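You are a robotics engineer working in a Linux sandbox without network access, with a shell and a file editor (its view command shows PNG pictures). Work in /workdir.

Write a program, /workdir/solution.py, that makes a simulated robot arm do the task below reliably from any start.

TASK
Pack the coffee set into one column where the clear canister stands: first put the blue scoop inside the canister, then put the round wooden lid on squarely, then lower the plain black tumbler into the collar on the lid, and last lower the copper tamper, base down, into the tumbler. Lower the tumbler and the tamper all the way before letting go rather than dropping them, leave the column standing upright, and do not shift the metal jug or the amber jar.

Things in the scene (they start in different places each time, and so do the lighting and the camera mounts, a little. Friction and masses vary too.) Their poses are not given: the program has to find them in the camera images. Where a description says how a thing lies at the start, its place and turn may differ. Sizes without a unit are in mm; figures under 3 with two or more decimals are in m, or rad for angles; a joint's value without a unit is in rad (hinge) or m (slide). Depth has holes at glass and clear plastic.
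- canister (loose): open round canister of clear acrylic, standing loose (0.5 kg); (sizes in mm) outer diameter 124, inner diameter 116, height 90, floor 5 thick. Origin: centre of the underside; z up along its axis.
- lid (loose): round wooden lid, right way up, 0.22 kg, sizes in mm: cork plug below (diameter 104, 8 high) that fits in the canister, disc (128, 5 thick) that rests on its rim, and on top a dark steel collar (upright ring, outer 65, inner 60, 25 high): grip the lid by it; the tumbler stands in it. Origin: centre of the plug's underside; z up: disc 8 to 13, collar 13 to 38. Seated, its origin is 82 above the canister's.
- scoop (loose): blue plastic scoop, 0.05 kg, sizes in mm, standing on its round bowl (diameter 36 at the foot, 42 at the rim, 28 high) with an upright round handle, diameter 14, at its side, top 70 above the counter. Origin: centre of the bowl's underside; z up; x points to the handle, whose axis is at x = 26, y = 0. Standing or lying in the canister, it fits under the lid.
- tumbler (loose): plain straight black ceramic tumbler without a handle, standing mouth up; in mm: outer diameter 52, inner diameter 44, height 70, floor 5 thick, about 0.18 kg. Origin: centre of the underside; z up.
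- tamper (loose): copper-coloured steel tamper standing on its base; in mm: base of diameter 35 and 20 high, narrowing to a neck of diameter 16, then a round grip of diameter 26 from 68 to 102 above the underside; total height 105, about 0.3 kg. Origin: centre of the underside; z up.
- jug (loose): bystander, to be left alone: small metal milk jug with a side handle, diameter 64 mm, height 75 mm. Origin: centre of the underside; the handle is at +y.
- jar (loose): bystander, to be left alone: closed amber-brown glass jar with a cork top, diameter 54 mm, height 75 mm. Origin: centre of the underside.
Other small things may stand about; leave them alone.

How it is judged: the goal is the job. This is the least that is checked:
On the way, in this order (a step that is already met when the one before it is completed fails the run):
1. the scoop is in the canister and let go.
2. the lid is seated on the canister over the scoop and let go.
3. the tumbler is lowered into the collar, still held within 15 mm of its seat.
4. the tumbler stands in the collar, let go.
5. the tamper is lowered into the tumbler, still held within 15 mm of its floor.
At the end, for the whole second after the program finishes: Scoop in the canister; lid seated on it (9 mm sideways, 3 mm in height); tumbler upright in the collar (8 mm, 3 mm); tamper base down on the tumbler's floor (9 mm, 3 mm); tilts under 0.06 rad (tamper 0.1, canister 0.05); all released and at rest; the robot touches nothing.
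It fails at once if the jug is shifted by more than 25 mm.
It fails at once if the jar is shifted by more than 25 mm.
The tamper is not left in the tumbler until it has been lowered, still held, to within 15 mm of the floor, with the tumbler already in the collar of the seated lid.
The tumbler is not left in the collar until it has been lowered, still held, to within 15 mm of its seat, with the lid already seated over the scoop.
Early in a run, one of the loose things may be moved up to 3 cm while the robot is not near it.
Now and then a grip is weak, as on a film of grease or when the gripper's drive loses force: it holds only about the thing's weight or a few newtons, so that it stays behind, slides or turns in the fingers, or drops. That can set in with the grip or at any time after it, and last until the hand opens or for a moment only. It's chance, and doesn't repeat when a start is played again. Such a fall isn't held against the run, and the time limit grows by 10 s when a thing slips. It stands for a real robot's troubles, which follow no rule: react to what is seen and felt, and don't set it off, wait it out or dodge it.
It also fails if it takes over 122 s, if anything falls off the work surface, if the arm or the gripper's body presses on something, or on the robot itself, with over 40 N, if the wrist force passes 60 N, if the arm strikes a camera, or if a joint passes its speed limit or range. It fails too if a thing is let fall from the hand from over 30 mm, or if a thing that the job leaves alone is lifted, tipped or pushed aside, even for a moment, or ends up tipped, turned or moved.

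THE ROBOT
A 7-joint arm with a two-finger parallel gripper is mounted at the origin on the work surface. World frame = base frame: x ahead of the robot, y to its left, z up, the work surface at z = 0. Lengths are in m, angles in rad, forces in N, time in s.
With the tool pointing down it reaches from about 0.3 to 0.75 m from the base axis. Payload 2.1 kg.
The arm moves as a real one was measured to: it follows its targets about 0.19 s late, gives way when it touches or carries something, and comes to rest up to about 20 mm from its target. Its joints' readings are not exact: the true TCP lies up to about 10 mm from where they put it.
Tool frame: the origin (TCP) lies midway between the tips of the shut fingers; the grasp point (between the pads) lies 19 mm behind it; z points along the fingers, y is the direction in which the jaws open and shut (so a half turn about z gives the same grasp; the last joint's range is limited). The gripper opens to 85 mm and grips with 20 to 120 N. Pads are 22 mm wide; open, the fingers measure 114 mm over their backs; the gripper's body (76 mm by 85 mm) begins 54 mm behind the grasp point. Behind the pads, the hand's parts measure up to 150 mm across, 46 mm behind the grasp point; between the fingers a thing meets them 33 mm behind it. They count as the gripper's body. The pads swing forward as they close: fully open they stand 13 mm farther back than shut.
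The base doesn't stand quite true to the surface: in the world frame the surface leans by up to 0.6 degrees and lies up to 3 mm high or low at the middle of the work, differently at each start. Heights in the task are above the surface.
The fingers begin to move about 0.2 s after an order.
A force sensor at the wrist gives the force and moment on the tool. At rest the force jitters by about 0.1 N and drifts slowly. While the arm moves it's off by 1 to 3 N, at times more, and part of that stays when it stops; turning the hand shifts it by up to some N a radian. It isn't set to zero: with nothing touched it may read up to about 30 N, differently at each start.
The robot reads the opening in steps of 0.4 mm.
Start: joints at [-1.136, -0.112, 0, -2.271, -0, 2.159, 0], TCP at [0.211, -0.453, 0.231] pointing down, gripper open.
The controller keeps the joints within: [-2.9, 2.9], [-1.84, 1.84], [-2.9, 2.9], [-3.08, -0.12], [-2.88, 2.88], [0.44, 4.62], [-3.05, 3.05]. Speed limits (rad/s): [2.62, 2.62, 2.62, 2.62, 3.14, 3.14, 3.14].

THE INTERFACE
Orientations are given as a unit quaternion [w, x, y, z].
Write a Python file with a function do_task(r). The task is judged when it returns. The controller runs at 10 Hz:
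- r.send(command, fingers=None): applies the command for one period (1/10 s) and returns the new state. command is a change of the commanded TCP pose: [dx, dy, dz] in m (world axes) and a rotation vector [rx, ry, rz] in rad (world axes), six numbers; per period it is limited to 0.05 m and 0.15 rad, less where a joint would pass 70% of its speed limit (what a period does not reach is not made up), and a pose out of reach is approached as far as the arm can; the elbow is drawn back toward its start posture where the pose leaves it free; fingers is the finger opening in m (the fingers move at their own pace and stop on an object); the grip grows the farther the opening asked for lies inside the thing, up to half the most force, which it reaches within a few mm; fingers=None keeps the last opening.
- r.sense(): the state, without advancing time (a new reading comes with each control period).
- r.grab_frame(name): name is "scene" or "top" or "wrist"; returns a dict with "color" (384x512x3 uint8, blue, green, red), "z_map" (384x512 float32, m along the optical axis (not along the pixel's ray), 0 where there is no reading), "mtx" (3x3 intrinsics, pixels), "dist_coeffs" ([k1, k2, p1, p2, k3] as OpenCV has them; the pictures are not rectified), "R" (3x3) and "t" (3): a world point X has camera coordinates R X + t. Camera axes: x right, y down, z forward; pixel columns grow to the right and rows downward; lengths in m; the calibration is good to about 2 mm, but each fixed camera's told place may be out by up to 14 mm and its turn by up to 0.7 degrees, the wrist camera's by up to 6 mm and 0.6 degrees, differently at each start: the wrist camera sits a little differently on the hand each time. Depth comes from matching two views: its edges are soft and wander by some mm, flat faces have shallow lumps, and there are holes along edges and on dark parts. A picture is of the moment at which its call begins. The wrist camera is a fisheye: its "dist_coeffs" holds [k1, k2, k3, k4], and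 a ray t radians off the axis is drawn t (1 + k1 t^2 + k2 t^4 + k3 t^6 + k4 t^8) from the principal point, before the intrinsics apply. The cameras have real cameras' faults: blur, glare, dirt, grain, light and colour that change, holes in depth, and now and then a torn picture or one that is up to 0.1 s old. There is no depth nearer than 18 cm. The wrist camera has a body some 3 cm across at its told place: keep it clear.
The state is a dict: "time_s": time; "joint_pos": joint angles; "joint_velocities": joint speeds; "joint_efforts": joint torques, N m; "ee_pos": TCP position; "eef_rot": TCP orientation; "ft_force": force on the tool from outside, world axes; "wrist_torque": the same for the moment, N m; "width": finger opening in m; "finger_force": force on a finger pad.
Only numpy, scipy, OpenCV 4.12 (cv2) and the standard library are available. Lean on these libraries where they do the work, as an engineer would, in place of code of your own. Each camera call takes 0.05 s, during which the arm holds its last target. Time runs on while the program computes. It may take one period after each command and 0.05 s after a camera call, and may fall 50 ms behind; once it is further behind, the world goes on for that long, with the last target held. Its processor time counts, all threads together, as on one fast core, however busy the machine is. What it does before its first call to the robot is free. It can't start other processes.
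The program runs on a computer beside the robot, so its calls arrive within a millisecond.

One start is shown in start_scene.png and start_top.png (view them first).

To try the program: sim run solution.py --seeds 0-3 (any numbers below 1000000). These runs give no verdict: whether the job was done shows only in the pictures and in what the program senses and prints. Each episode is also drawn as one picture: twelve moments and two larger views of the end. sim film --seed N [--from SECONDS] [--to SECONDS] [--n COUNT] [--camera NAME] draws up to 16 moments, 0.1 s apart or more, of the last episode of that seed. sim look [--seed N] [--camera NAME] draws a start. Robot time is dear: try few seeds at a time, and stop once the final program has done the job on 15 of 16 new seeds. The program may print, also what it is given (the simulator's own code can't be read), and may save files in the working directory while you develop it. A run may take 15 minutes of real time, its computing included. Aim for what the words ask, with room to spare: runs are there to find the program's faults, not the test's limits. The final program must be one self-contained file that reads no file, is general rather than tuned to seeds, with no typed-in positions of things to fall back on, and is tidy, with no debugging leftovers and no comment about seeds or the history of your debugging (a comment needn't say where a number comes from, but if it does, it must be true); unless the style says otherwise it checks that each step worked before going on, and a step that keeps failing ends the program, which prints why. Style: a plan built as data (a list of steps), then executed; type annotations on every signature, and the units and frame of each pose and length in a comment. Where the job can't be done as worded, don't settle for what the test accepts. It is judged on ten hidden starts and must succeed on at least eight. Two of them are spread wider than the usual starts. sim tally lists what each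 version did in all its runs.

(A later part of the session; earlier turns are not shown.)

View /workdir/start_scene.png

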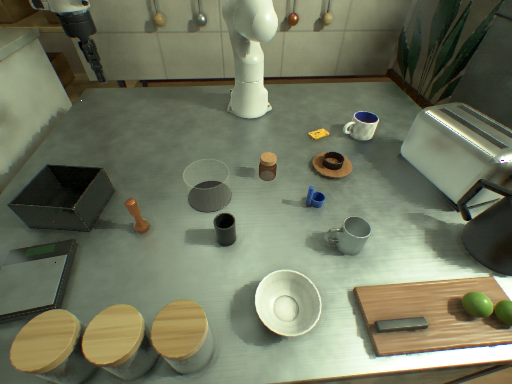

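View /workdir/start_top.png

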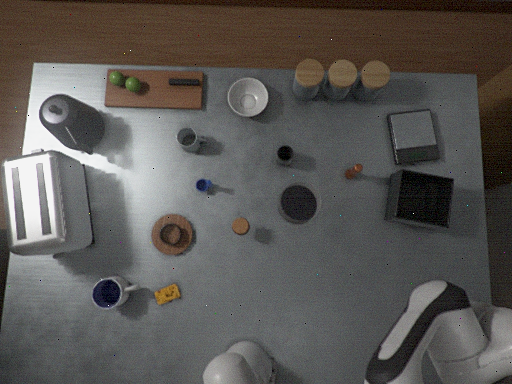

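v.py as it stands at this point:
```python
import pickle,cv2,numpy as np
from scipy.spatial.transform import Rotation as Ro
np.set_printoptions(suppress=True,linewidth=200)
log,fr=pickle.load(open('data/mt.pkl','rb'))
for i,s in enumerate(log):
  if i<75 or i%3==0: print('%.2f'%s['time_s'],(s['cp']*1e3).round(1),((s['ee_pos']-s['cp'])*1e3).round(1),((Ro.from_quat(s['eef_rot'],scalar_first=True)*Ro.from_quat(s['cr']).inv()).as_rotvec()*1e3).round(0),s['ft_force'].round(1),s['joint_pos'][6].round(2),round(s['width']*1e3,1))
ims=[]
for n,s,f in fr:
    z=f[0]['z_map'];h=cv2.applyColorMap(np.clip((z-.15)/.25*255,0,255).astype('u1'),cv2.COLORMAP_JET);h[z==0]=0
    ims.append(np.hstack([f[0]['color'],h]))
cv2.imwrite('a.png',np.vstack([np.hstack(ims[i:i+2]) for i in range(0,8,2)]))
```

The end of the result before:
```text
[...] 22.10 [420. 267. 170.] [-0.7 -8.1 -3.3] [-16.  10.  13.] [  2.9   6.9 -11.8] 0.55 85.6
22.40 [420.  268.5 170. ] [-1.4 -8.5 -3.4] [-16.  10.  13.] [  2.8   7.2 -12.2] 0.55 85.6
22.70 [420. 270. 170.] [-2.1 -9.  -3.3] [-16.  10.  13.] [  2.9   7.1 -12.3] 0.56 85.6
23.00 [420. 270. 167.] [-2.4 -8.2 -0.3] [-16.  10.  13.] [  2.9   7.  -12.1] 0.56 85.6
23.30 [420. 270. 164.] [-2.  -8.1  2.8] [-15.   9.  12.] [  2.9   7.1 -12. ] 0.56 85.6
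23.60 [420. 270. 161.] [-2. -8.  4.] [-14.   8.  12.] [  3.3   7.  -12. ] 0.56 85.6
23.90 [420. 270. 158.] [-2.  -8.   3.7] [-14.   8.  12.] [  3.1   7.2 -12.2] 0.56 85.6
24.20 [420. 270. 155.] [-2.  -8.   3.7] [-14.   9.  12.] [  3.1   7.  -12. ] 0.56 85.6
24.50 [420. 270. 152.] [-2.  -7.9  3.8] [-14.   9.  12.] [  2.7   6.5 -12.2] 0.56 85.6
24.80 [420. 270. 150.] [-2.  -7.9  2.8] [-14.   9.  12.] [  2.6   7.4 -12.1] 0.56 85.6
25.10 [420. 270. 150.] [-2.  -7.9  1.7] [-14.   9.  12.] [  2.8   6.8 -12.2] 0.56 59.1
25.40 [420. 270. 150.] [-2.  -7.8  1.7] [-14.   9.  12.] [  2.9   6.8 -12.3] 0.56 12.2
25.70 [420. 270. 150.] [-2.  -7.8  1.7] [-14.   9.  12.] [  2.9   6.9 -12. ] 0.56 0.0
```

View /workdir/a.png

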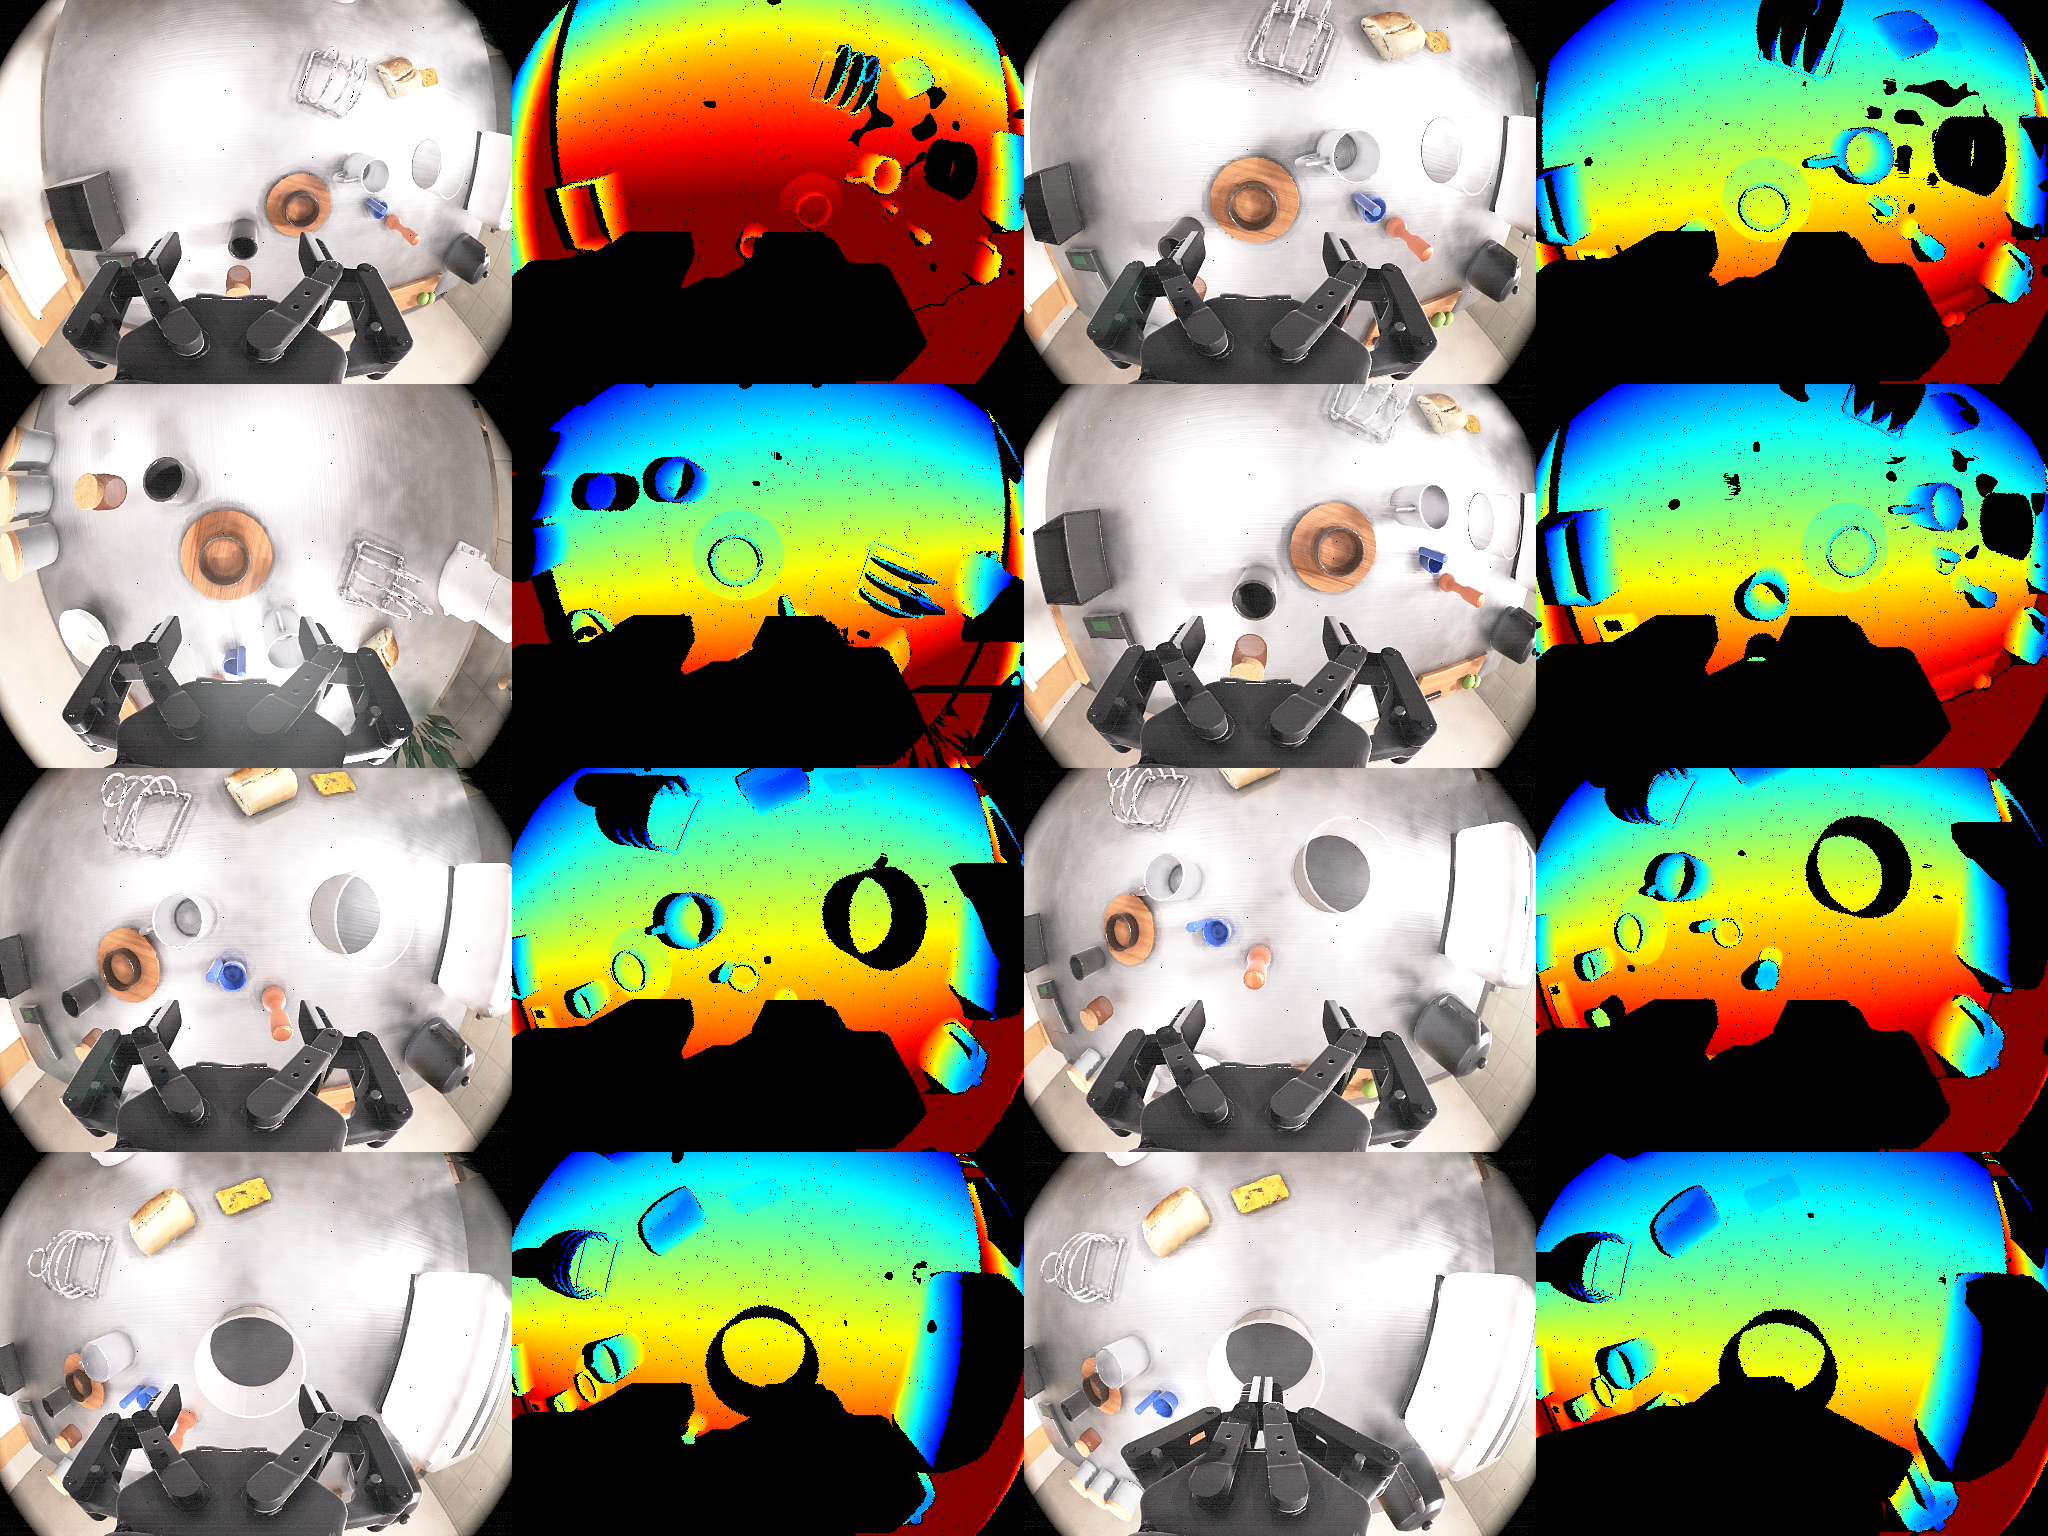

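```bash
cd /workdir; cat > v.py <<'E'
import pickle,cv2,numpy as np
np.set_printoptions(suppress=True,precision=4)
def cloud(fs):
    f=fs[0];zs=np.stack([g['z_map'] for g in fs]);z=np.median(zs,0)
    v,u=np.indices(z.shape);K=f['mtx']
    P=np.dstack([(u-K[0,2])/K[0,0]*z,(v-K[1,2])/K[1,1]*z,z]);W=((P-f['t'])@f['R'])[z>0];C=np.median([g['color'] for g in fs],0)[z>0]
    m=(W[:,0]>.2)&(W[:,0]<.8)&(abs(W[:,1])<.45);W=W[m];C=C[m]
    A=np.c_[W[:,:2]-[.5,0],np.ones(len(W))];k=abs(W[:,2])<.04
    for t in [.015,.008,.004,.004]:
        c=np.linalg.lstsq(A[k],W[k,2],rcond=None)[0];k=abs(A@c-W[:,2])<t
    W[:,2]-=A@c;print(c,W[k,2].std().round(4),k.mean().round(2));return W,C
rows=[]
for s in [0,5,10,11]:
    d=pickle.load(open(f'data/s{s}.pkl','rb'));row=[]
    for n in ['top','scene']:
        W,C=cloud(d[n]);o=np.argsort(W[:,2]);W=W[o];C=C[o];im=np.zeros((600,900,3),'u1')
        col=cv2.applyColorMap(np.clip(W[:,2]/.12*255,0,255).astype('u1')[:,None],cv2.COLORMAP_JET)[:,0]
        i=((.8-W[:,0])*1000).astype(int).clip(0,598);j=((.45-W[:,1])*1000).astype(int).clip(0,898)
        for a in (0,1):
            for b in (0,1): im[i+a,j+b]=col
        row.append(im[80:520])
    rows.append(np.hstack(row))
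cv2.imwrite('a.png',np.vstack(rows))
log,fr=pickle.load(open('data/mt.pkl','rb'))
ims=[]
for k,(u,v) in [(1,(232,200)),(3,(232,205)),(5,(233,200)),(5,(190,165)),(6,(250,210))]:
    f=fr[k][2][0];z=f['z_map'];h=cv2.applyColorMap(np.clip((z-.2)/.17*255,0,255).astype('u1'),cv2.COLORMAP_JET);h[z==0]=0
    w=64 if k in(1,6) else 32
    ims.append(np.vstack([cv2.resize(a[v-w:v+w,u-w:u+w],(384,384),interpolation=cv2.INTER_NEAREST) for a in (f['color'],h)]))
cv2.imwrite('b.png',np.hstack(ims))
E
python3 v.py
```

View /workdir/a.png

View /workdir/b.png

```text
[-0.0036  0.0078  0.0084] 0.0017 0.74
[-0.0081  0.0142  0.0147] 0.0012 0.82
[-0.0005  0.0091 -0.0081] 0.0019 0.73
[-0.0051  0.0039  0.0031] 0.0013 0.82
[-0.0105  0.0132  0.    ] 0.0019 0.71
[-0.0013  0.0092  0.0019] 0.0013 0.82
[-0.0041 -0.0039 -0.0036] 0.0019 0.72
[-0.0015 -0.0061 -0.004 ] 0.0013 0.84
```

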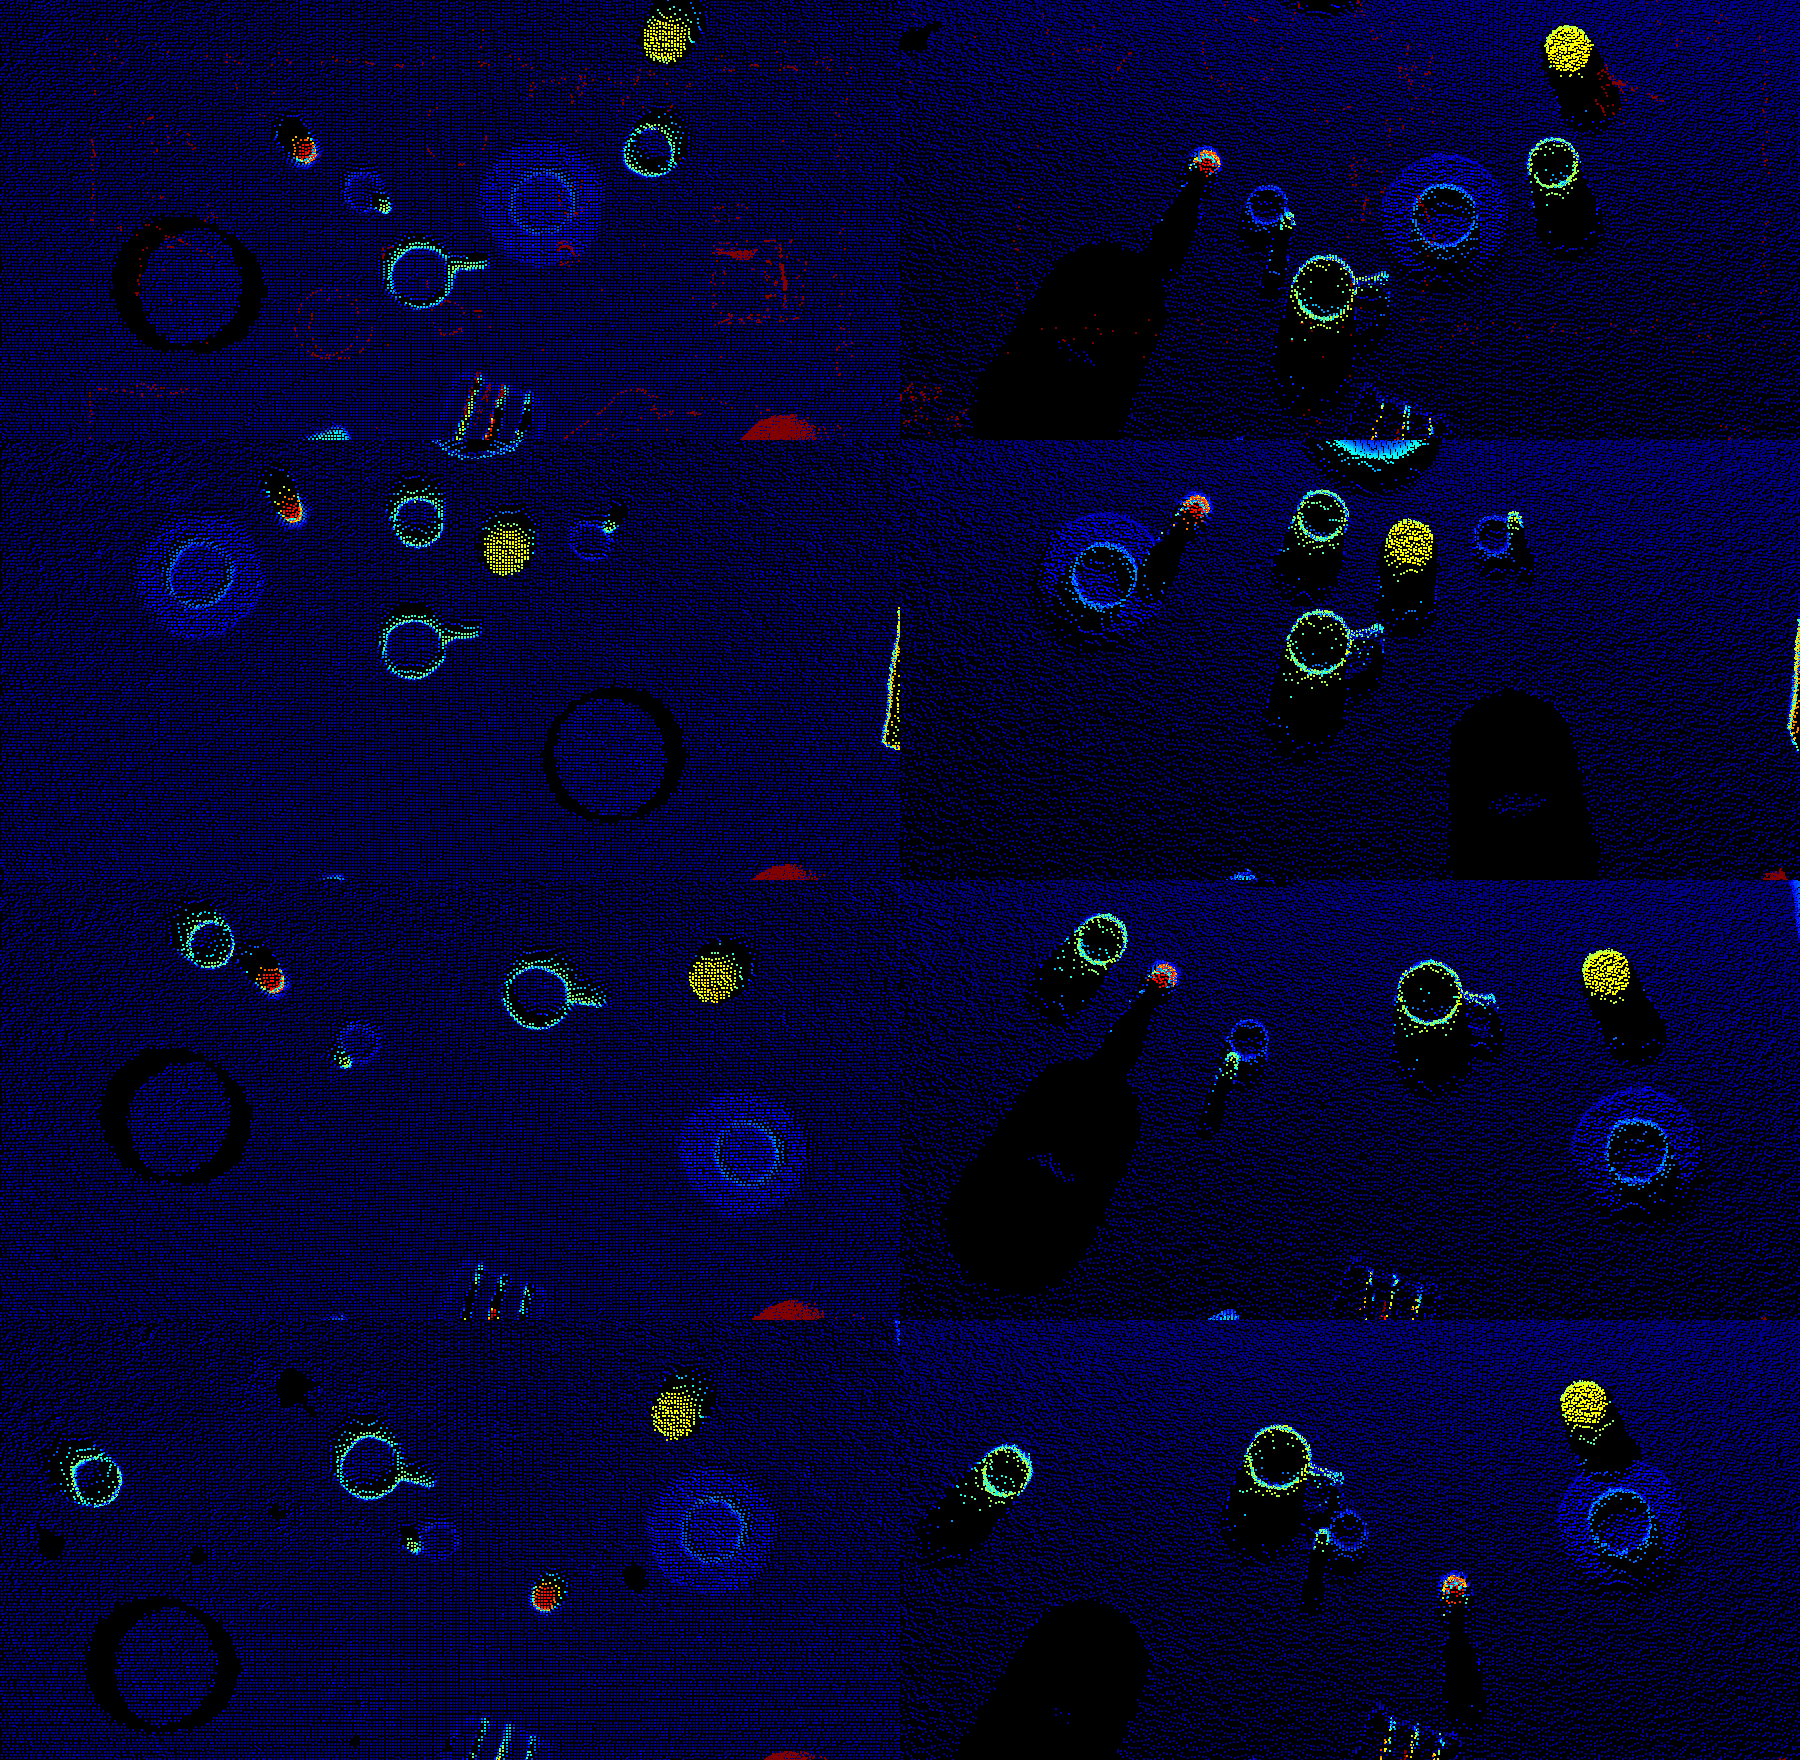

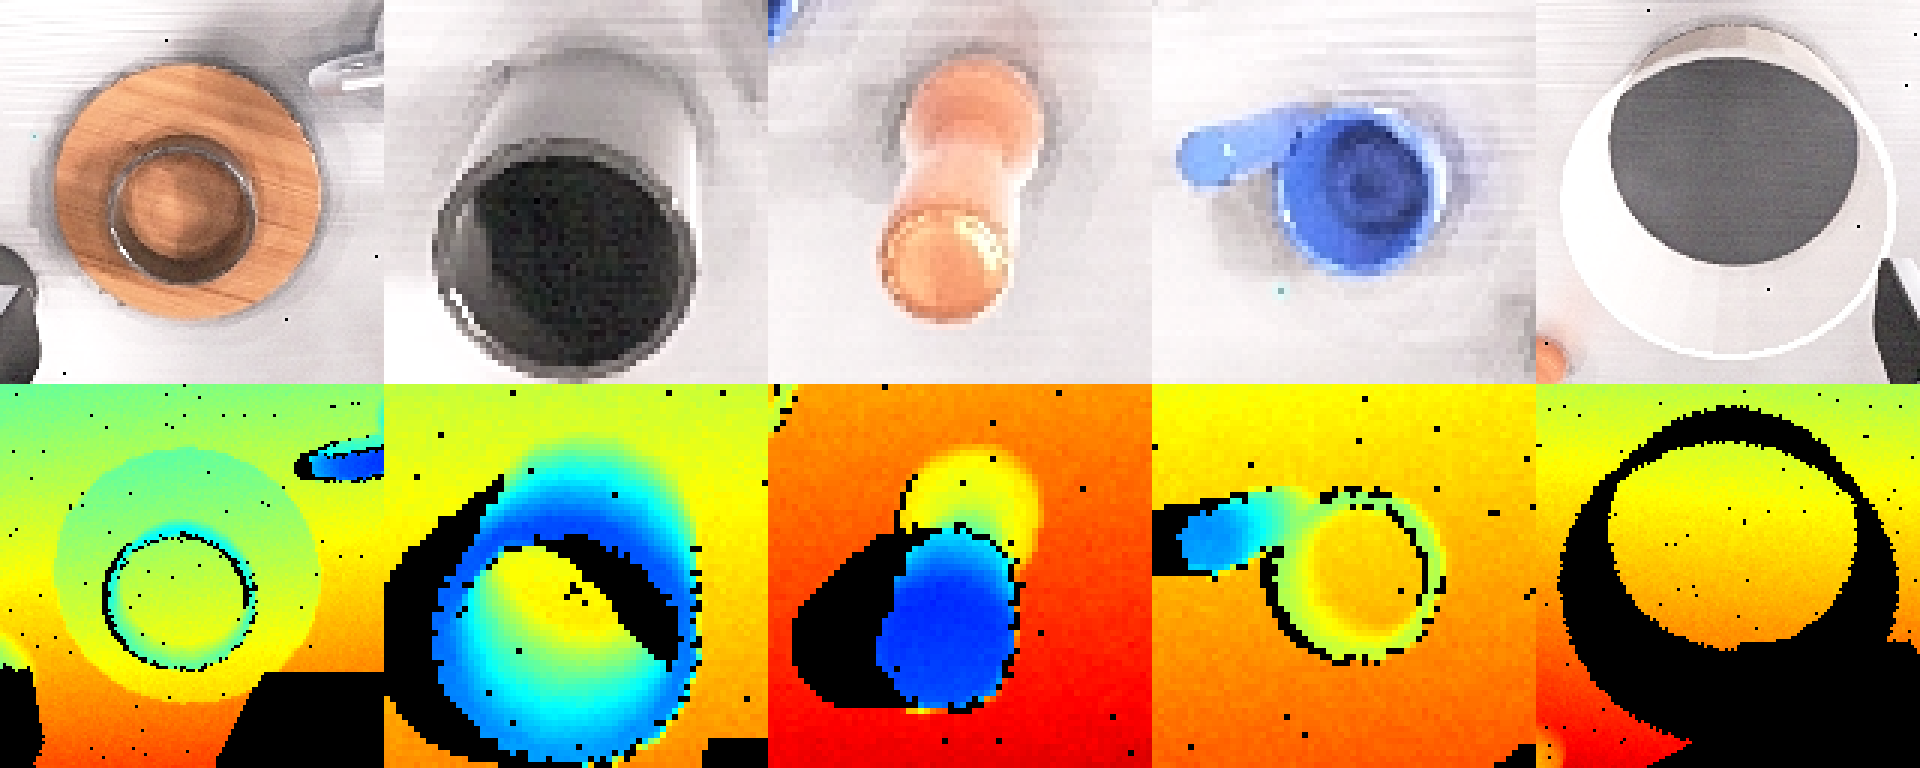

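```bash
cd /workdir; cat > p1.py <<'E'
"""Pack the coffee set into one column: scoop, lid, tumbler, tamper.

Lengths are in m, angles in rad, forces in N and times in s.  "World" is the
robot's base frame as the joint readings give it.  "Height" is measured from
the counter as the camera in question sees it.
"""
from __future__ import annotations

from dataclasses import dataclass, field
from typing import Any, Callable

import cv2
import numpy as np
from scipy import ndimage, optimize
from scipy.spatial.transform import Rotation

Array = np.ndarray
Robot = Any
cv2.setNumThreads(1)


class StepFailed(Exception):
    """A step did not work; the message says why."""


# ---------------------------------------------------------------- the things

@dataclass(frozen=True)
class Shape:
    """A solid of revolution, in its own frame (origin under it, z up its axis)."""
    name: str
    outline_mm: tuple[tuple[float, float], ...]  # (radius, z), mm, from the axis over the top and down
    lowest: float = 0.007                        # m above the origin; points below are not used

    @property
    def outline(self) -> Array:
        """(radius, z) corners in m."""
        return np.array(self.outline_mm) / 1000

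    @property
    def radius(self) -> float:
        return float(self.outline[:, 0].max())

    @property
    def height(self) -> float:
        return float(self.outline[:, 1].max())


LID = Shape("lid", ((0, 13), (30, 13), (30, 38), (32.5, 38), (32.5, 13), (64, 13), (64, 8)))
TUMBLER = Shape("tumbler", ((0, 5), (22, 5), (22, 70), (26, 70), (26, 0)))
TAMPER = Shape("tamper", ((0, 105), (10, 105), (13, 102), (13, 68), (8, 55), (8, 35), (17.5, 20), (17.5, 0)))
SCOOP = Shape("scoop", ((0, 70), (7, 70), (7, 30)), lowest=0.034)  # the handle, by which it is carried
BOWL = Shape("bowl", ((0, 3), (16, 3), (19, 28), (21, 28), (18, 0)))
BOWL_OFFSET = 0.026                                 # m, from the scoop's handle to its bowl
CAN_OUTER, CAN_INNER = 0.062, 0.058                 # m, the canister's radii
CAN_HEIGHT, CAN_FLOOR = 0.090, 0.005                # m above its underside
UP = np.array([0.0, 0.0, 1.0])


# ---------------------------------------------------------------- perception

CELL = 0.003    # m, side of a search grid's cell
SLICE = 0.008   # m, thickness of a height slice


@dataclass
class Grid:
    """Square cells over a world-xy rectangle."""
    low: Array   # m, world xy
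    high: Array  # m, world xy

    @property
    def size(self) -> tuple[int, int]:
        nx, ny = np.ceil((self.high - self.low) / CELL).astype(int)
        return int(nx), int(ny)

    def centres(self) -> Array:
        """World xy (m) of each cell."""
        return self.low + (np.moveaxis(np.indices(self.size), 0, -1) + 0.5) * CELL

    def total(self, xy: Array, weights: Array) -> Array:
        """Sum of the weights that fall in each cell; xy in m, world."""
        cells = np.floor((xy - self.low) / CELL).astype(int)
        inside = ((cells >= 0) & (cells < self.size)).all(axis=1)
        flat = np.ravel_multi_index(cells[inside].T, self.size)
        return np.bincount(flat, weights[inside], np.prod(self.size)).reshape(self.size).astype(np.float32)

    def peak(self, score: Array) -> tuple[Array, float]:
        """World xy (m) of the best cell, and its score."""
        cell = np.unravel_index(np.argmax(score), score.shape)
        return self.low + (np.array(cell) + 0.5) * CELL, float(score[cell])


def kernel_radii(reach: float) -> Array:
    """Distance (m) of each cell of a square kernel from its middle."""
    steps = np.arange(-int(reach / CELL), int(reach / CELL) + 1) * CELL
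    return np.hypot(*np.meshgrid(steps, steps))


def correlate(image: Array, kernel: Array) -> Array:
    return cv2.filter2D(image, -1, kernel.astype(np.float32), borderType=cv2.BORDER_CONSTANT)


class Lens:
    """A camera's pixel rays (camera frame, z = 1) and its projection."""

    def __init__(self, frame: dict) -> None:
        self.matrix = np.asarray(frame["mtx"], float)
        self.distortion = np.asarray(frame["dist_coeffs"], float)
        self.fisheye = len(self.distortion) == 4
        rows, cols = np.indices(frame["z_map"].shape)
        pixels = np.dstack([cols, rows]).astype(float).reshape(-1, 1, 2)
        undistort = cv2.fisheye.undistortPoints if self.fisheye else cv2.undistortPoints
        flat = undistort(pixels, self.matrix, self.distortion).reshape(*rows.shape, 2)
        self.rays = np.dstack([flat, np.ones(rows.shape)])
        self.usable = np.linalg.norm(flat, axis=2) < 1.8


class View:
    """Depth pictures from one camera pose, as world points with the counter's plane."""

    def __init__(self, lens: Lens, depths: list[Array], rotation: Array, eye: Array, around: Array,
                 reach: float) -> None:
        """rotation: camera to world; eye: m, world; the plane is fitted within reach (m) of around (world xy)."""
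        stack = np.sort(np.stack(depths), axis=0)
        count = (stack > 0).sum(axis=0)
        middle = np.minimum(len(depths) - (count + 1) // 2, len(depths) - 1)
        depth = np.take_along_axis(stack, middle[None], axis=0)[0]
        self.lens, self.rotation, self.eye = lens, rotation, eye
        self.holes = (2 * count <= len(depths)) & lens.usable
        self.rays = lens.rays @ rotation.T
        cliff = cv2.dilate(depth, None) - cv2.erode(np.where(depth > 0, depth, 9.0), None) > 0.2
        good = ~self.holes & lens.usable & ~cliff
        points = eye + self.rays[good] * depth[good, None]
        near = np.abs(points[:, :2] - around).max(axis=1) < reach
        self.points = points[near]                                           # m, world
        self.areas = (depth[good][near] / lens.matrix[0, 0]) ** 2            # m^2 seen by each pixel
        self.plane = self._fit_plane(self.points[::5])                       # z = plane . (x, y, 1)
        self.heights = self.points[:, 2] - self.counter(self.points[:, :2])  # m

    @staticmethod
    def _fit_plane(points: Array) -> Array:
        points = points[np.abs(points[:, 2]) < 0.04]
        if len(points) < 200:
            raise StepFailed("a camera does not see the counter")
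        design = np.c_[points[:, :2], np.ones(len(points))]
        plane = np.array([0.0, 0.0, np.median(points[:, 2])])
        for band in (0.010, 0.006, 0.004, 0.003):
            flat = np.abs(design @ plane - points[:, 2]) < band
            plane = np.linalg.lstsq(design[flat], points[flat, 2], rcond=None)[0]
        return plane

    def counter(self, xy: Array) -> Array:
        """World z (m) of the counter at world xy."""
        return xy @ self.plane[:2] + self.plane[2]

    def crossing(self, rays: Array, height: float) -> Array:
        """World xy (m) at which world rays from the eye pass a height (m)."""
        fall = np.minimum(rays[:, 2] - rays[:, :2] @ self.plane[:2], -1e-3)
        length = (self.counter(self.eye[:2]) + height - self.eye[2]) / fall
        return self.eye[:2] + rays[:, :2] * length[:, None]


def outline_distance(shape: Shape, radial: Array, axial: Array, sight: Array | None = None) -> Array:
    """Distance (m) of (radius, z) points from the outline; with sight, the (radial, axial)
    directions to the eye, only from the faces that the eye can see."""
    start, edge = shape.outline[:-1], np.diff(shape.outline, axis=0)
    offset = np.stack([radial, axial], axis=-1)[..., None, :] - start
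    along = np.clip((offset * edge).sum(-1) / (edge ** 2).sum(-1), 0, 1)
    distance = np.linalg.norm(offset - along[..., None] * edge, axis=-1)
    if sight is not None:
        facing = sight @ np.stack([-edge[:, 1], edge[:, 0]]) > 0
        distance = np.where(facing, distance, distance + 0.002)
    return distance.min(axis=-1)


def shape_score(view: View, grid: Grid, shape: Shape, base: float = 0.0, margin: float = 0.014) -> Array:
    """How well the shape, upright with its origin at height base (m), explains the points round each cell."""
    radii = kernel_radii(shape.radius + margin)
    score = np.zeros(grid.size, np.float32)
    raised = view.heights > base + shape.lowest
    xy, levels, areas = view.points[raised, :2], view.heights[raised] - base, view.areas[raised]
    for low in np.arange(shape.lowest, shape.height + 0.03, SLICE):
        inside = (levels >= low) & (levels < low + SLICE)
        gap = np.min([outline_distance(shape, radii, np.full_like(radii, low + part * SLICE))
                      for part in (0.25, 0.75)], axis=0)
        kernel = np.clip((0.005 - gap) / 0.003, -1, 1) * (radii < shape.radius + margin)
        score += correlate(grid.total(xy[inside], areas[inside]), kernel)
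    return score


def thing_score(view: View, grid: Grid, shape: Shape, base: float = 0.0) -> Array:
    """shape_score as a share of the shape's apparent area; a scoop needs both its handle and its bowl."""
    area = max(np.pi * shape.radius ** 2, shape.radius * (shape.height - shape.lowest))
    score = shape_score(view, grid, shape, base) / area
    if shape is SCOOP:
        bowl = shape_score(view, grid, BOWL, base, margin=0.0) / (np.pi * BOWL.radius ** 2)
        ring = np.abs(kernel_radii(BOWL_OFFSET + CELL) - BOWL_OFFSET) < CELL
        score = np.minimum(score, 2 * cv2.dilate(bowl, ring.astype(np.uint8)))
    return score


def canister_score(view: View, grid: Grid) -> Array:
    """Share of a canister's wall that falls in depth holes, less that share of a ring round it."""
    radii = kernel_radii(CAN_OUTER + 0.022)
    wall = np.abs(radii - (CAN_OUTER + CAN_INNER) / 2) < CELL
    halo = np.abs(radii - CAN_OUTER - 0.015) < CELL
    heights = np.linspace(CAN_FLOOR, CAN_HEIGHT - 0.005, 5)
    score = np.zeros(grid.size, np.float32)
    for height in heights:
        pixels = view.pixels(grid.centres(), height)
        holes = cv2.remap(view.holes.astype(np.float32), pixels, None, cv2.INTER_LINEAR)
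        score += correlate(holes, wall / wall.sum() - halo / halo.sum())
    return score / len(heights)


@dataclass
class Fit:
    """Where a thing was seen."""
    origin: Array   # m, world
    axis: Array     # unit vector, world
    height: float   # m, of the origin above the counter
    tilt: float     # rad, from the counter's normal
    support: float  # share of the nearby points that lie on the model


def fit_shape(view: View, shape: Shape, origin: Array, axis: Array = UP) -> Fit:
    """Refine a shape's pose (origin in m and axis, world) on the points near it."""
    sideways = np.linalg.svd(axis[None])[2][1:]

    def pose(change: Array) -> tuple[Array, Array]:
        turned = axis + change[3:] @ sideways / 0.05
        turned /= np.linalg.norm(turned)
        return origin + change[:3] + (axis - turned) * shape.height / 2, turned

    def distances(change: Array, points: Array) -> Array:
        at, along = pose(change)
        axial = (points - at) @ along
        outward = points - at - axial[:, None] * along
        radial = np.linalg.norm(outward, axis=1) + 1e-9
        to_eye = view.eye - points
        sight = np.c_[(to_eye * outward).sum(axis=1) / radial, to_eye @ along]
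        return outline_distance(shape, radial, axial, sight)

    axial = (view.points - origin) @ axis
    radial = np.linalg.norm(view.points - origin - axial[:, None] * axis, axis=1)
    points = view.points[(radial < shape.radius + 0.006) & (axial > shape.lowest)
                         & (axial < shape.height + 0.015) & (view.heights > 0.005)]
    if len(points) < 20:
        raise StepFailed(f"the {shape.name} is not where it was expected")
    points = points[::1 + len(points) // 1500]
    change = np.zeros(5)
    for scale in (0.003, 0.001):
        change = optimize.least_squares(
            lambda c: np.r_[distances(c, points), 0.5 * c[3:]], change,
            loss="cauchy", f_scale=scale, x_scale=0.001, max_nfev=12, xtol=1e-3, ftol=1e-4).x
    at, along = pose(change)
    normal = np.r_[-view.plane[:2], 1.0]
    tilt = np.arccos(np.clip(along @ normal / np.linalg.norm(normal), -1, 1))
    return Fit(at, along, float(at[2] - view.counter(at[:2])), float(tilt),
               float(np.mean(distances(change, points) < 0.002)))


def fit_canister(view: View, xy: Array) -> Fit:
    """Refine the canister's world xy (m) on the borders of the hole that its wall leaves in depth."""
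    holes = cv2.medianBlur(view.holes.astype(np.uint8), 3)
    rays = view.rays[cv2.morphologyEx(holes, cv2.MORPH_GRADIENT, np.ones((3, 3), np.uint8)) > 0]
    foot, rim = view.crossing(rays, CAN_FLOOR), view.crossing(rays, CAN_HEIGHT)

    def misses(centre: Array, foot: Array, rim: Array) -> Array:
        run = rim - foot
        part = np.clip(((centre - foot) * run).sum(axis=1) / ((run ** 2).sum(axis=1) + 1e-12), 0, 1)
        outer = np.linalg.norm(foot + part[:, None] * run - centre, axis=1) - CAN_OUTER
        inner = np.maximum(np.linalg.norm(foot - centre, axis=1), np.linalg.norm(rim - centre, axis=1)) - CAN_INNER
        return np.where(np.abs(outer) < np.abs(inner), outer, inner)

    for band in (0.010, 0.005):
        near = np.abs(misses(xy, foot, rim)) < band
        if near.sum() < 100:
            raise StepFailed("the canister is not where it was expected")
        xy = optimize.least_squares(misses, xy, args=(foot[near], rim[near]), loss="cauchy",
                                    f_scale=band / 3, x_scale=0.001).x
    support = np.mean(np.abs(misses(xy, foot[near], rim[near])) < 0.0025)
    return Fit(np.r_[xy, view.counter(xy)], UP, 0.0, 0.0, float(support))
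E
python3 - <<'E'
s=open('/workdir/p1.py').read()
s=s.replace('''        self.usable = np.linalg.norm(flat, axis=2) < 1.8
''','''        self.usable = np.linalg.norm(flat, axis=2) < 1.8

    def project(self, points: Array) -> Array:
        """Pixels (column, row) of camera-frame points (m); a plain lens's slight distortion is left out."""
        if self.fisheye:
            flat = (points[..., :2] / np.maximum(points[..., 2:], 1e-3)).reshape(-1, 1, 2)
            return cv2.fisheye.distortPoints(flat, self.matrix, self.distortion).reshape(*points.shape[:-1], 2)
        return (points @ self.matrix.T)[..., :2] / points[..., 2:]
''').replace('''    def crossing(self''','''    def pixels(self, xy: Array, height: float) -> Array:
        """Pixels (column, row) of the points at world xy and a height (m)."""
        points = np.concatenate([xy, self.counter(xy)[..., None] + height], axis=-1)
        return self.lens.project((points - self.eye) @ self.rotation).astype(np.float32)

    def crossing(self''')
open('/workdir/p1.py','w').write(s)
E
cat > t1.py <<'E'
from p1 import *
import pickle,time
np.set_printoptions(suppress=True,precision=3,linewidth=200)
G=Grid(np.array([.2,-.5]),np.array([.85,.5]))
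def two(sc):
    a,s=G.peak(sc);sc=sc.copy();sc[np.linalg.norm(G.centres()-a,axis=2)<.05]=-9;b,t=G.peak(sc);return '%s %.2f/%.2f'%((a*1e3).round().astype(int),s,t)
for s in range(16):
    d=pickle.load(open(f'data/s{s}.pkl','rb'))
    for n in ['top','scene']:
        t=time.process_time()
        f=d[n][0];v=View(Lens(f),[g['z_map'] for g in d[n][:3]],f['R'].T,-f['R'].T@f['t'],np.array([.5,0]),.55)
        print(s,n[:3],*[sh.name[:3]+two(thing_score(v,G,sh)) for sh in (SCOOP,LID,TUMBLER,TAMPER)],'can',two(canister_score(v,G)),'%.2f'%(time.process_time()-t))
log,fr=pickle.load(open('data/mt.pkl','rb'))
L=Lens(fr[0][2][0])
pri={SCOOP:[.517,.07],LID:[.518,-.093],TUMBLER:[.57,-.2],TAMPER:[.569,.147],None:[.432,.26]}
for sh,p in pri.items():
  p=np.array(p)
  for n,s,fs in fr:
    f=fs[0];t=time.process_time()
    v=View(L,[g['z_map'] for g in fs],f['R'].T,-f['R'].T@f['t'],p,.25)
    g=Grid(p-.13,p+.13);sc=thing_score(v,g,sh) if sh else canister_score(v,g);sc[np.linalg.norm(g.centres()-p,axis=2)>.05]=-9
    xy,q=g.peak(sc)
    try:
        F=fit_shape(v,sh,np.r_[xy,v.counter(xy)]) if sh else fit_canister(v,xy)
        print(sh.name if sh else 'can',n,'%.2f'%q,xy*1e3,(F.origin*1e3).round(1),'h %.1f tilt %.3f sup %.2f'%(F.height*1e3,F.tilt,F.support),v.plane[:2],'%.2f'%(time.process_time()-t))
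    except StepFailed as e: print(n,e)
E
OMP_NUM_THREADS=1 python3 t1.py
```

```text
0 top sco[516  66] 0.63/0.56 lid[520 -90] 0.88/0.35 tum[ 568 -202] 0.84/0.38 tam[570 149] 0.58/0.21 can [432 252] 0.70/0.17 0.50
0 sce sco[498  62] 1.43/0.50 lid[504 -93] 0.67/0.24 tum[ 556 -202] 1.48/0.67 tam[556 143] 1.15/0.41 can [412 249] 0.49/0.32 0.46
1 top sco[534 318] 0.71/0.52 lid[367 264] 0.87/0.32 tum[526  20] 0.66/0.50 tam[667 167] 0.75/0.10 can [ 522 -261] 0.72/0.20 0.52
1 sce sco[546 296] 1.38/0.43 lid[382 243] 0.57/0.20 tum[538   3] 1.54/0.55 tam[679 149] 1.08/0.24 can [ 532 -279] 0.51/0.29 0.48
2 top sco[ 706 -192] 0.90/0.48 lid[ 558 -300] 0.86/0.35 tum[682 258] 1.10/0.66 tam[582  66] 0.57/0.23 can [484 120] 0.77/0.18 0.47
2 sce sco[ 684 -186] 1.20/0.46 lid[ 540 -294] 0.59/0.26 tum[667 264] 1.57/1.08 tam[564  72] 1.08/0.22 can [462 123] 0.48/0.32 0.46
3 top sco[211 444] 0.68/0.67 lid[460 237] 0.87/0.34 tum[718  26] 0.97/0.62 tam[ 576 -162] 0.66/0.24 can [ 364 -312] 0.71/0.16 0.45
3 sce sco[487 -24] 0.78/0.57 lid[456 246] 0.60/0.22 tum[718  38] 1.48/1.03 tam[ 574 -153] 1.09/0.22 can [ 361 -300] 0.50/0.31 0.46
4 top sco[562  50] 0.70/0.57 lid[ 504 -324] 0.84/0.33 tum[ 576 -198] 0.70/0.57 tam[664  41] 0.72/0.25 can [430 198] 0.76/0.15 0.45
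4 sce sco[562  47] 1.42/0.45 lid[ 510 -324] 0.69/0.25 tum[ 580 -198] 1.45/0.99 tam[664  41] 1.02/0.22 can [424 192] 0.50/0.31 0.49
5 top sco[840 384] 0.62/0.55 lid[586 252] 0.84/0.33 tum[640  32] 0.95/0.41 tam[652 158] 0.74/0.22 can [ 402 -156] 0.80/0.17 0.49
5 sce sco[ 640 -165] 1.20/0.43 lid[582 246] 0.60/0.23 tum[643  29] 1.43/0.99 tam[652 155] 1.10/0.20 can [ 406 -162] 0.50/0.31 0.46
6 top sco[ 684 -153] 0.70/0.58 lid[ 475 -238] 0.86/0.33 tum[532   9] 0.70/0.52 tam[ 618 -252] 0.64/0.22 can [481 140] 0.79/0.14 0.40
6 sce sco[ 690 -148] 1.27/0.43 lid[ 484 -231] 0.67/0.23 tum[540  14] 1.48/1.04 tam[ 624 -246] 1.17/0.21 can [487 140] 0.50/0.32 0.45
7 top sco[592 204] 0.75/0.61 lid[487 269] 0.85/0.33 tum[ 661 -270] 1.04/0.41 tam[ 576 -105] 0.64/0.22 can [ 492 -286] 0.71/0.18 0.49
7 sce sco[586 210] 1.30/0.50 lid[487 275] 0.61/0.25 tum[ 652 -261] 1.56/0.84 tam[570 -96] 1.11/0.44 can [ 481 -276] 0.50/0.31 0.45
8 top sco[ 688 -178] 0.96/0.71 lid[ 450 -256] 0.86/0.34 tum[520 -64] 0.66/0.44 tam[526  32] 0.50/0.23 can [355 272] 0.75/0.12 0.44
8 sce sco[ 694 -172] 1.37/0.34 lid[ 460 -252] 0.59/0.20 tum[528 -57] 1.51/0.76 tam[532  35] 1.12/0.50 can [361 275] 0.49/0.30 0.47
9 top sco[724 135] 0.97/0.35 lid[388 282] 0.90/0.34 tum[550 237] 0.96/0.52 tam[484  35] 0.46/0.24 can [ 558 -165] 0.75/0.17 0.48
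9 sce sco[696 129] 0.88/0.44 lid[364 278] 0.56/0.25 tum[526 234] 1.60/0.57 tam[460  32] 1.10/0.17 can [ 534 -165] 0.51/0.28 0.47
10 top sco[540 108] 0.78/0.62 lid[ 448 -294] 0.85/0.34 tum[658 240] 0.91/0.51 tam[621 180] 0.73/0.18 can [478 261] 0.70/0.14 0.45
10 sce sco[540 117] 1.38/0.50 lid[ 448 -286] 0.65/0.23 tum[661 249] 1.61/0.98 tam[621 188] 1.16/0.26 can [478 272] 0.49/0.33 0.46
11 top sco[496  38] 0.64/0.54 lid[ 510 -261] 0.86/0.34 tum[562 354] 1.15/0.41 tam[444 -96] 0.43/0.23 can [373 275] 0.73/0.16 0.46
11 sce sco[502  26] 1.30/0.45 lid[ 516 -270] 0.62/0.26 tum[568 344] 1.68/0.73 tam[ 450 -105] 1.07/0.43 can [376 267] 0.50/0.30 0.55
12 top sco[610 387] 0.90/0.60 lid[448 246] 0.86/0.37 tum[ 676 -102] 0.85/0.64 tam[472  62] 0.43/0.24 can [ 558 -330] 0.66/0.16 0.51
12 sce sco[606 378] 1.40/0.43 lid[448 237] 0.63/0.22 tum[ 676 -108] 1.49/1.04 tam[468  53] 1.10/0.24 can [ 556 -336] 0.51/0.29 0.54
13 top sco[637 167] 0.84/0.53 lid[388 354] 0.89/0.33 tum[598 -87] 0.73/0.48 tam[514 -76] 0.43/0.21 can [ 460 -202] 0.77/0.16 0.52
13 sce sco[618 161] 1.23/0.50 lid[370 348] 0.55/0.24 tum[582 -93] 1.53/0.51 tam[496 -82] 0.94/0.24 can [ 442 -205] 0.50/0.32 0.53
14 top sco[544  78] 0.81/0.55 lid[390 318] 0.87/0.34 tum[652 216] 0.91/0.52 tam[706 -10] 0.70/0.13 can [ 576 -246] 0.68/0.21 0.43
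14 sce sco[540  68] 0.70/0.46 lid[388 312] 0.54/0.24 tum[652 207] 1.46/0.78 tam[700 -19] 1.06/0.44 can [ 574 -252] 0.52/0.30 0.46
15 top sco[655  41] 0.64/0.62 lid[ 514 -342] 0.85/0.32 tum[460 105] 0.75/0.43 tam[618 296] 0.74/0.19 can [414 219] 0.75/0.19 0.51
15 sce sco[646  38] 1.34/0.42 lid[ 502 -346] 0.68/0.23 tum[456 102] 1.43/0.57 tam[616 290] 1.24/0.27 can [408 213] 0.49/0.30 0.47
scoop a 0.56 [505.5  55.5] [512.9  55.3   2.4] h -0.3 tilt 0.027 sup 0.91 [ 0.012 -0.023] 0.08
scoop lid 0.57 [508.5  58.5] [514.1  55.9   5.8] h -0.3 tilt 0.033 sup 0.92 [ 0.018 -0.018] 0.08
lid90 the scoop is not where it was expected
scoop tumb 0.46 [508.5  55.5] [513.4  56.5   2.8] h 0.4 tilt 0.016 sup 0.92 [ 0.016 -0.021] 0.07
scoop scoop 0.91 [514.5  58.5] [517.5  60.4   9.8] h -0.2 tilt 0.019 sup 0.96 [ 0.022 -0.011] 0.08
scoop tamper 0.80 [514.5  61.5] [517.6  60.6  10.2] h -0.0 tilt 0.020 sup 0.97 [ 0.023 -0.009] 0.08
scoop can 0.01 [469.5  58.5] [468.5  59.6  13. ] h 0.5 tilt 0.018 sup 0.29 [ 0.028 -0.001] 0.09
scoop closed 0.50 [514.5  61.5] [518.9  62.7  12.4] h -1.7 tilt 0.035 sup 1.00 [0.03 0.  ] 0.10
lid a 0.78 [ 518.5 -104.5] [ 518.  -104.1    6.2] h -0.1 tilt 0.001 sup 0.93 [ 0.013 -0.023] 0.21
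lid lid 0.83 [518.5 -98.5] [519.8 -99.8   8.8] h -0.2 tilt 0.001 sup 0.98 [ 0.018 -0.018] 0.17
lid lid90 0.83 [515.5 -98.5] [517.  -97.1   8.8] h -0.2 tilt 0.001 sup 0.98 [ 0.025 -0.006] 0.19
lid tumb 0.78 [ 518.5 -101.5] [ 517.9 -101.1    5.7] h -0.1 tilt 0.001 sup 0.97 [ 0.016 -0.021] 0.24
lid scoop 0.49 [521.5 -95.5] [522.4 -97.3  11.7] h -0.2 tilt 0.002 sup 0.99 [ 0.022 -0.012] 0.18
lid tamper 0.39 [521.5 -95.5] [523.2 -97.5  11.8] h -0.2 tilt 0.001 sup 0.98 [ 0.023 -0.011] 0.14
lid can 0.14 [524.5 -92.5] [524.2 -93.3  13.6] h -0.2 tilt 0.004 sup 0.95 [ 0.023 -0.004] 0.12
lid closed 0.14 [521.5 -92.5] [524.  -92.5  13.2] h -0.4 tilt 0.004 sup 0.92 [ 0.023 -0.003] 0.11
tumbler a 0.83 [ 567.5 -208.5] [ 570.5 -211.8    9.6] h 0.1 tilt 0.005 sup 0.98 [ 0.013 -0.023] 0.10
tumbler lid 0.26 [ 570.5 -205.5] [ 573.5 -206.7   -4.3] h -16.1 tilt 0.031 sup 1.00 [ 0.018 -0.018] 0.08
tumbler lid90 0.71 [ 567.5 -205.5] [ 569.9 -205.2   10.9] h -0.1 tilt 0.001 sup 0.99 [ 0.025 -0.006] 0.10
tumbler tumb 1.03 [ 567.5 -205.5] [ 570.8 -208.9    8.9] h -0.1 tilt 0.005 sup 0.98 [ 0.015 -0.021] 0.12
tumbler scoop 0.71 [ 573.5 -202.5] [ 575.7 -205.6   13.8] h -0.6 tilt 0.002 sup 0.97 [ 0.022 -0.012] 0.09
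tumbler tamper 0.60 [ 573.5 -202.5] [ 576.5 -205.2   13.7] h -0.7 tilt 0.007 sup 0.94 [ 0.023 -0.011] 0.09
tumbler can 0.47 [ 576.5 -199.5] [ 576.1 -201.    15.1] h -0.3 tilt 0.021 sup 0.82 [ 0.023 -0.004] 0.08
tumbler closed 0.38 [ 576.5 -199.5] [ 576.8 -200.4   13.8] h -1.3 tilt 0.017 sup 0.85 [ 0.023 -0.003] 0.09
tamper a 0.61 [566.5 138.5] [568.  137.2   0.8] h -0.7 tilt 0.022 sup 0.88 [ 0.012 -0.023] 0.09
tamper lid 0.72 [569.5 141.5] [570.3 141.6   5. ] h -0.6 tilt 0.014 sup 0.96 [ 0.018 -0.018] 0.10
lid90 the tamper is not where it was expected
tamper tumb 0.47 [566.5 141.5] [569.2 138.8   1.1] h -0.5 tilt 0.010 sup 0.93 [ 0.015 -0.021] 0.15
tamper scoop 0.25 [572.5 144.5] [572.3 143.2   9.2] h -1.1 tilt 0.076 sup 1.00 [ 0.021 -0.011] 0.09
tamper tamper 0.70 [572.5 141.5] [574.5 142.3  10.3] h -0.4 tilt 0.009 sup 0.97 [ 0.022 -0.01 ] 0.10
tamper can 0.51 [575.5 147.5] [574.7 146.5  11.6] h -3.4 tilt 0.006 sup 0.98 [ 0.028 -0.002] 0.09
closed the tamper is not where it was expected
can a 0.48 [426.5 242.5] [426.9 236.1  -2.5] h 0.0 tilt 0.000 sup 0.67 [ 0.012 -0.023] 0.06
can lid 0.39 [429.5 245.5] [427.8 239.9   1.3] h 0.0 tilt 0.000 sup 0.71 [ 0.018 -0.018] 0.07
lid90 the canister is not where it was expected
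can tumb 0.18 [435.5 212.5] [435.  204.7  -2. ] h 0.0 tilt 0.000 sup 0.60 [ 0.016 -0.021] 0.06
can scoop 0.51 [438.5 257.5] [439.6 257.2   6. ] h 0.0 tilt 0.000 sup 0.82 [ 0.022 -0.012] 0.07
can tamper 0.59 [438.5 257.5] [440.2 257.    6.3] h 0.0 tilt 0.000 sup 0.84 [ 0.023 -0.011] 0.07
can can 0.48 [441.5 260.5] [441.  260.7  10.7] h 0.0 tilt 0.000 sup 0.83 [ 0.025 -0.004] 0.07
can closed 0.46 [441.5 260.5] [440.5 261.1  10.8] h 0.0 tilt 0.000 sup 0.85 [ 0.024 -0.004] 0.07
```

```bash
cd /workdir; cat > v.py <<'E'
from p1 import *
import pickle
np.set_printoptions(suppress=True,precision=3,linewidth=200)
log,fr=pickle.load(open('data/mt.pkl','rb'))
c=np.array([s['cp'] for s in log]);m=np.array([s['ee_pos'] for s in log])
dc=np.diff(c,axis=0);dm=np.diff(m,axis=0)
for ax in range(3):
    A=np.stack([dc[8-k:150-k,ax] for k in range(8)],1);print(np.linalg.lstsq(A,dm[8:150,ax],rcond=None)[0])
L=Lens(fr[0][2][0]);P=[]
for k in (1,3,5):
    fs=fr[k][2];f=fs[0];p=np.array([.57,.142])
    v=View(L,[g['z_map'] for g in fs],f['R'].T,-f['R'].T@f['t'],p,.25)
    F=fit_shape(v,TAMPER,np.r_[p,v.counter(p)]);d=v.points-F.origin;z=d@F.axis;r=np.linalg.norm(d-z[:,None]*F.axis,axis=1);P.append(np.c_[r,z][r<.02])
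P=np.vstack(P)*1e3
for z in range(6,108,4):
    k=abs(P[:,1]-z)<2;print(z,k.sum(),np.median(P[k,0]).round(1))
print(np.array([s['wrist_torque'] for s in log[150:230:4]]))
E
python3 v.py
```

```text
[-0.067  0.284  0.165  0.635  0.024 -0.144  0.095 -0.09 ]
[-0.04   0.464  0.208  0.445 -0.065  0.252 -0.306  0.052]
[-0.159  0.501  0.095  0.822 -0.399  0.372 -0.432  0.19 ]
6 71 17.8
10 71 17.8
14 73 17.6
18 96 17.4
22 178 16.0
26 176 12.9
30 103 10.0
34 46 8.8
38 35 9.0
42 41 8.6
46 42 8.5
50 26 8.1
54 28 8.1
58 18 8.5
62 21 10.7
66 24 12.0
70 49 13.0
74 70 13.0
78 69 13.1
82 73 13.0
86 73 12.9
90 82 12.8
94 75 13.0
98 88 13.0
102 183 12.2
106 398 7.5
[[ 0.273  0.02  -0.031]
 [ 0.203 -0.054 -0.026]
 [ 0.226 -0.063 -0.028]
 [ 0.204 -0.053 -0.021]
 [ 0.183 -0.066 -0.006]
 [ 0.206 -0.054  0.003]
 [ 0.214 -0.075 -0.024]
 [ 0.184 -0.054 -0.016]
 [ 0.203 -0.053 -0.009]
 [ 0.208 -0.072 -0.031]
 [ 0.191 -0.052 -0.008]
 [ 0.208 -0.073 -0.017]
 [ 0.194 -0.086 -0.011]
 [ 0.192 -0.054 -0.015]
 [ 0.204 -0.061 -0.02 ]
 [ 0.203 -0.073 -0.03 ]
 [ 0.201 -0.063 -0.023]
 [ 0.212 -0.07  -0.02 ]
 [ 0.209 -0.061 -0.002]
 [ 0.208 -0.053  0.008]]
```

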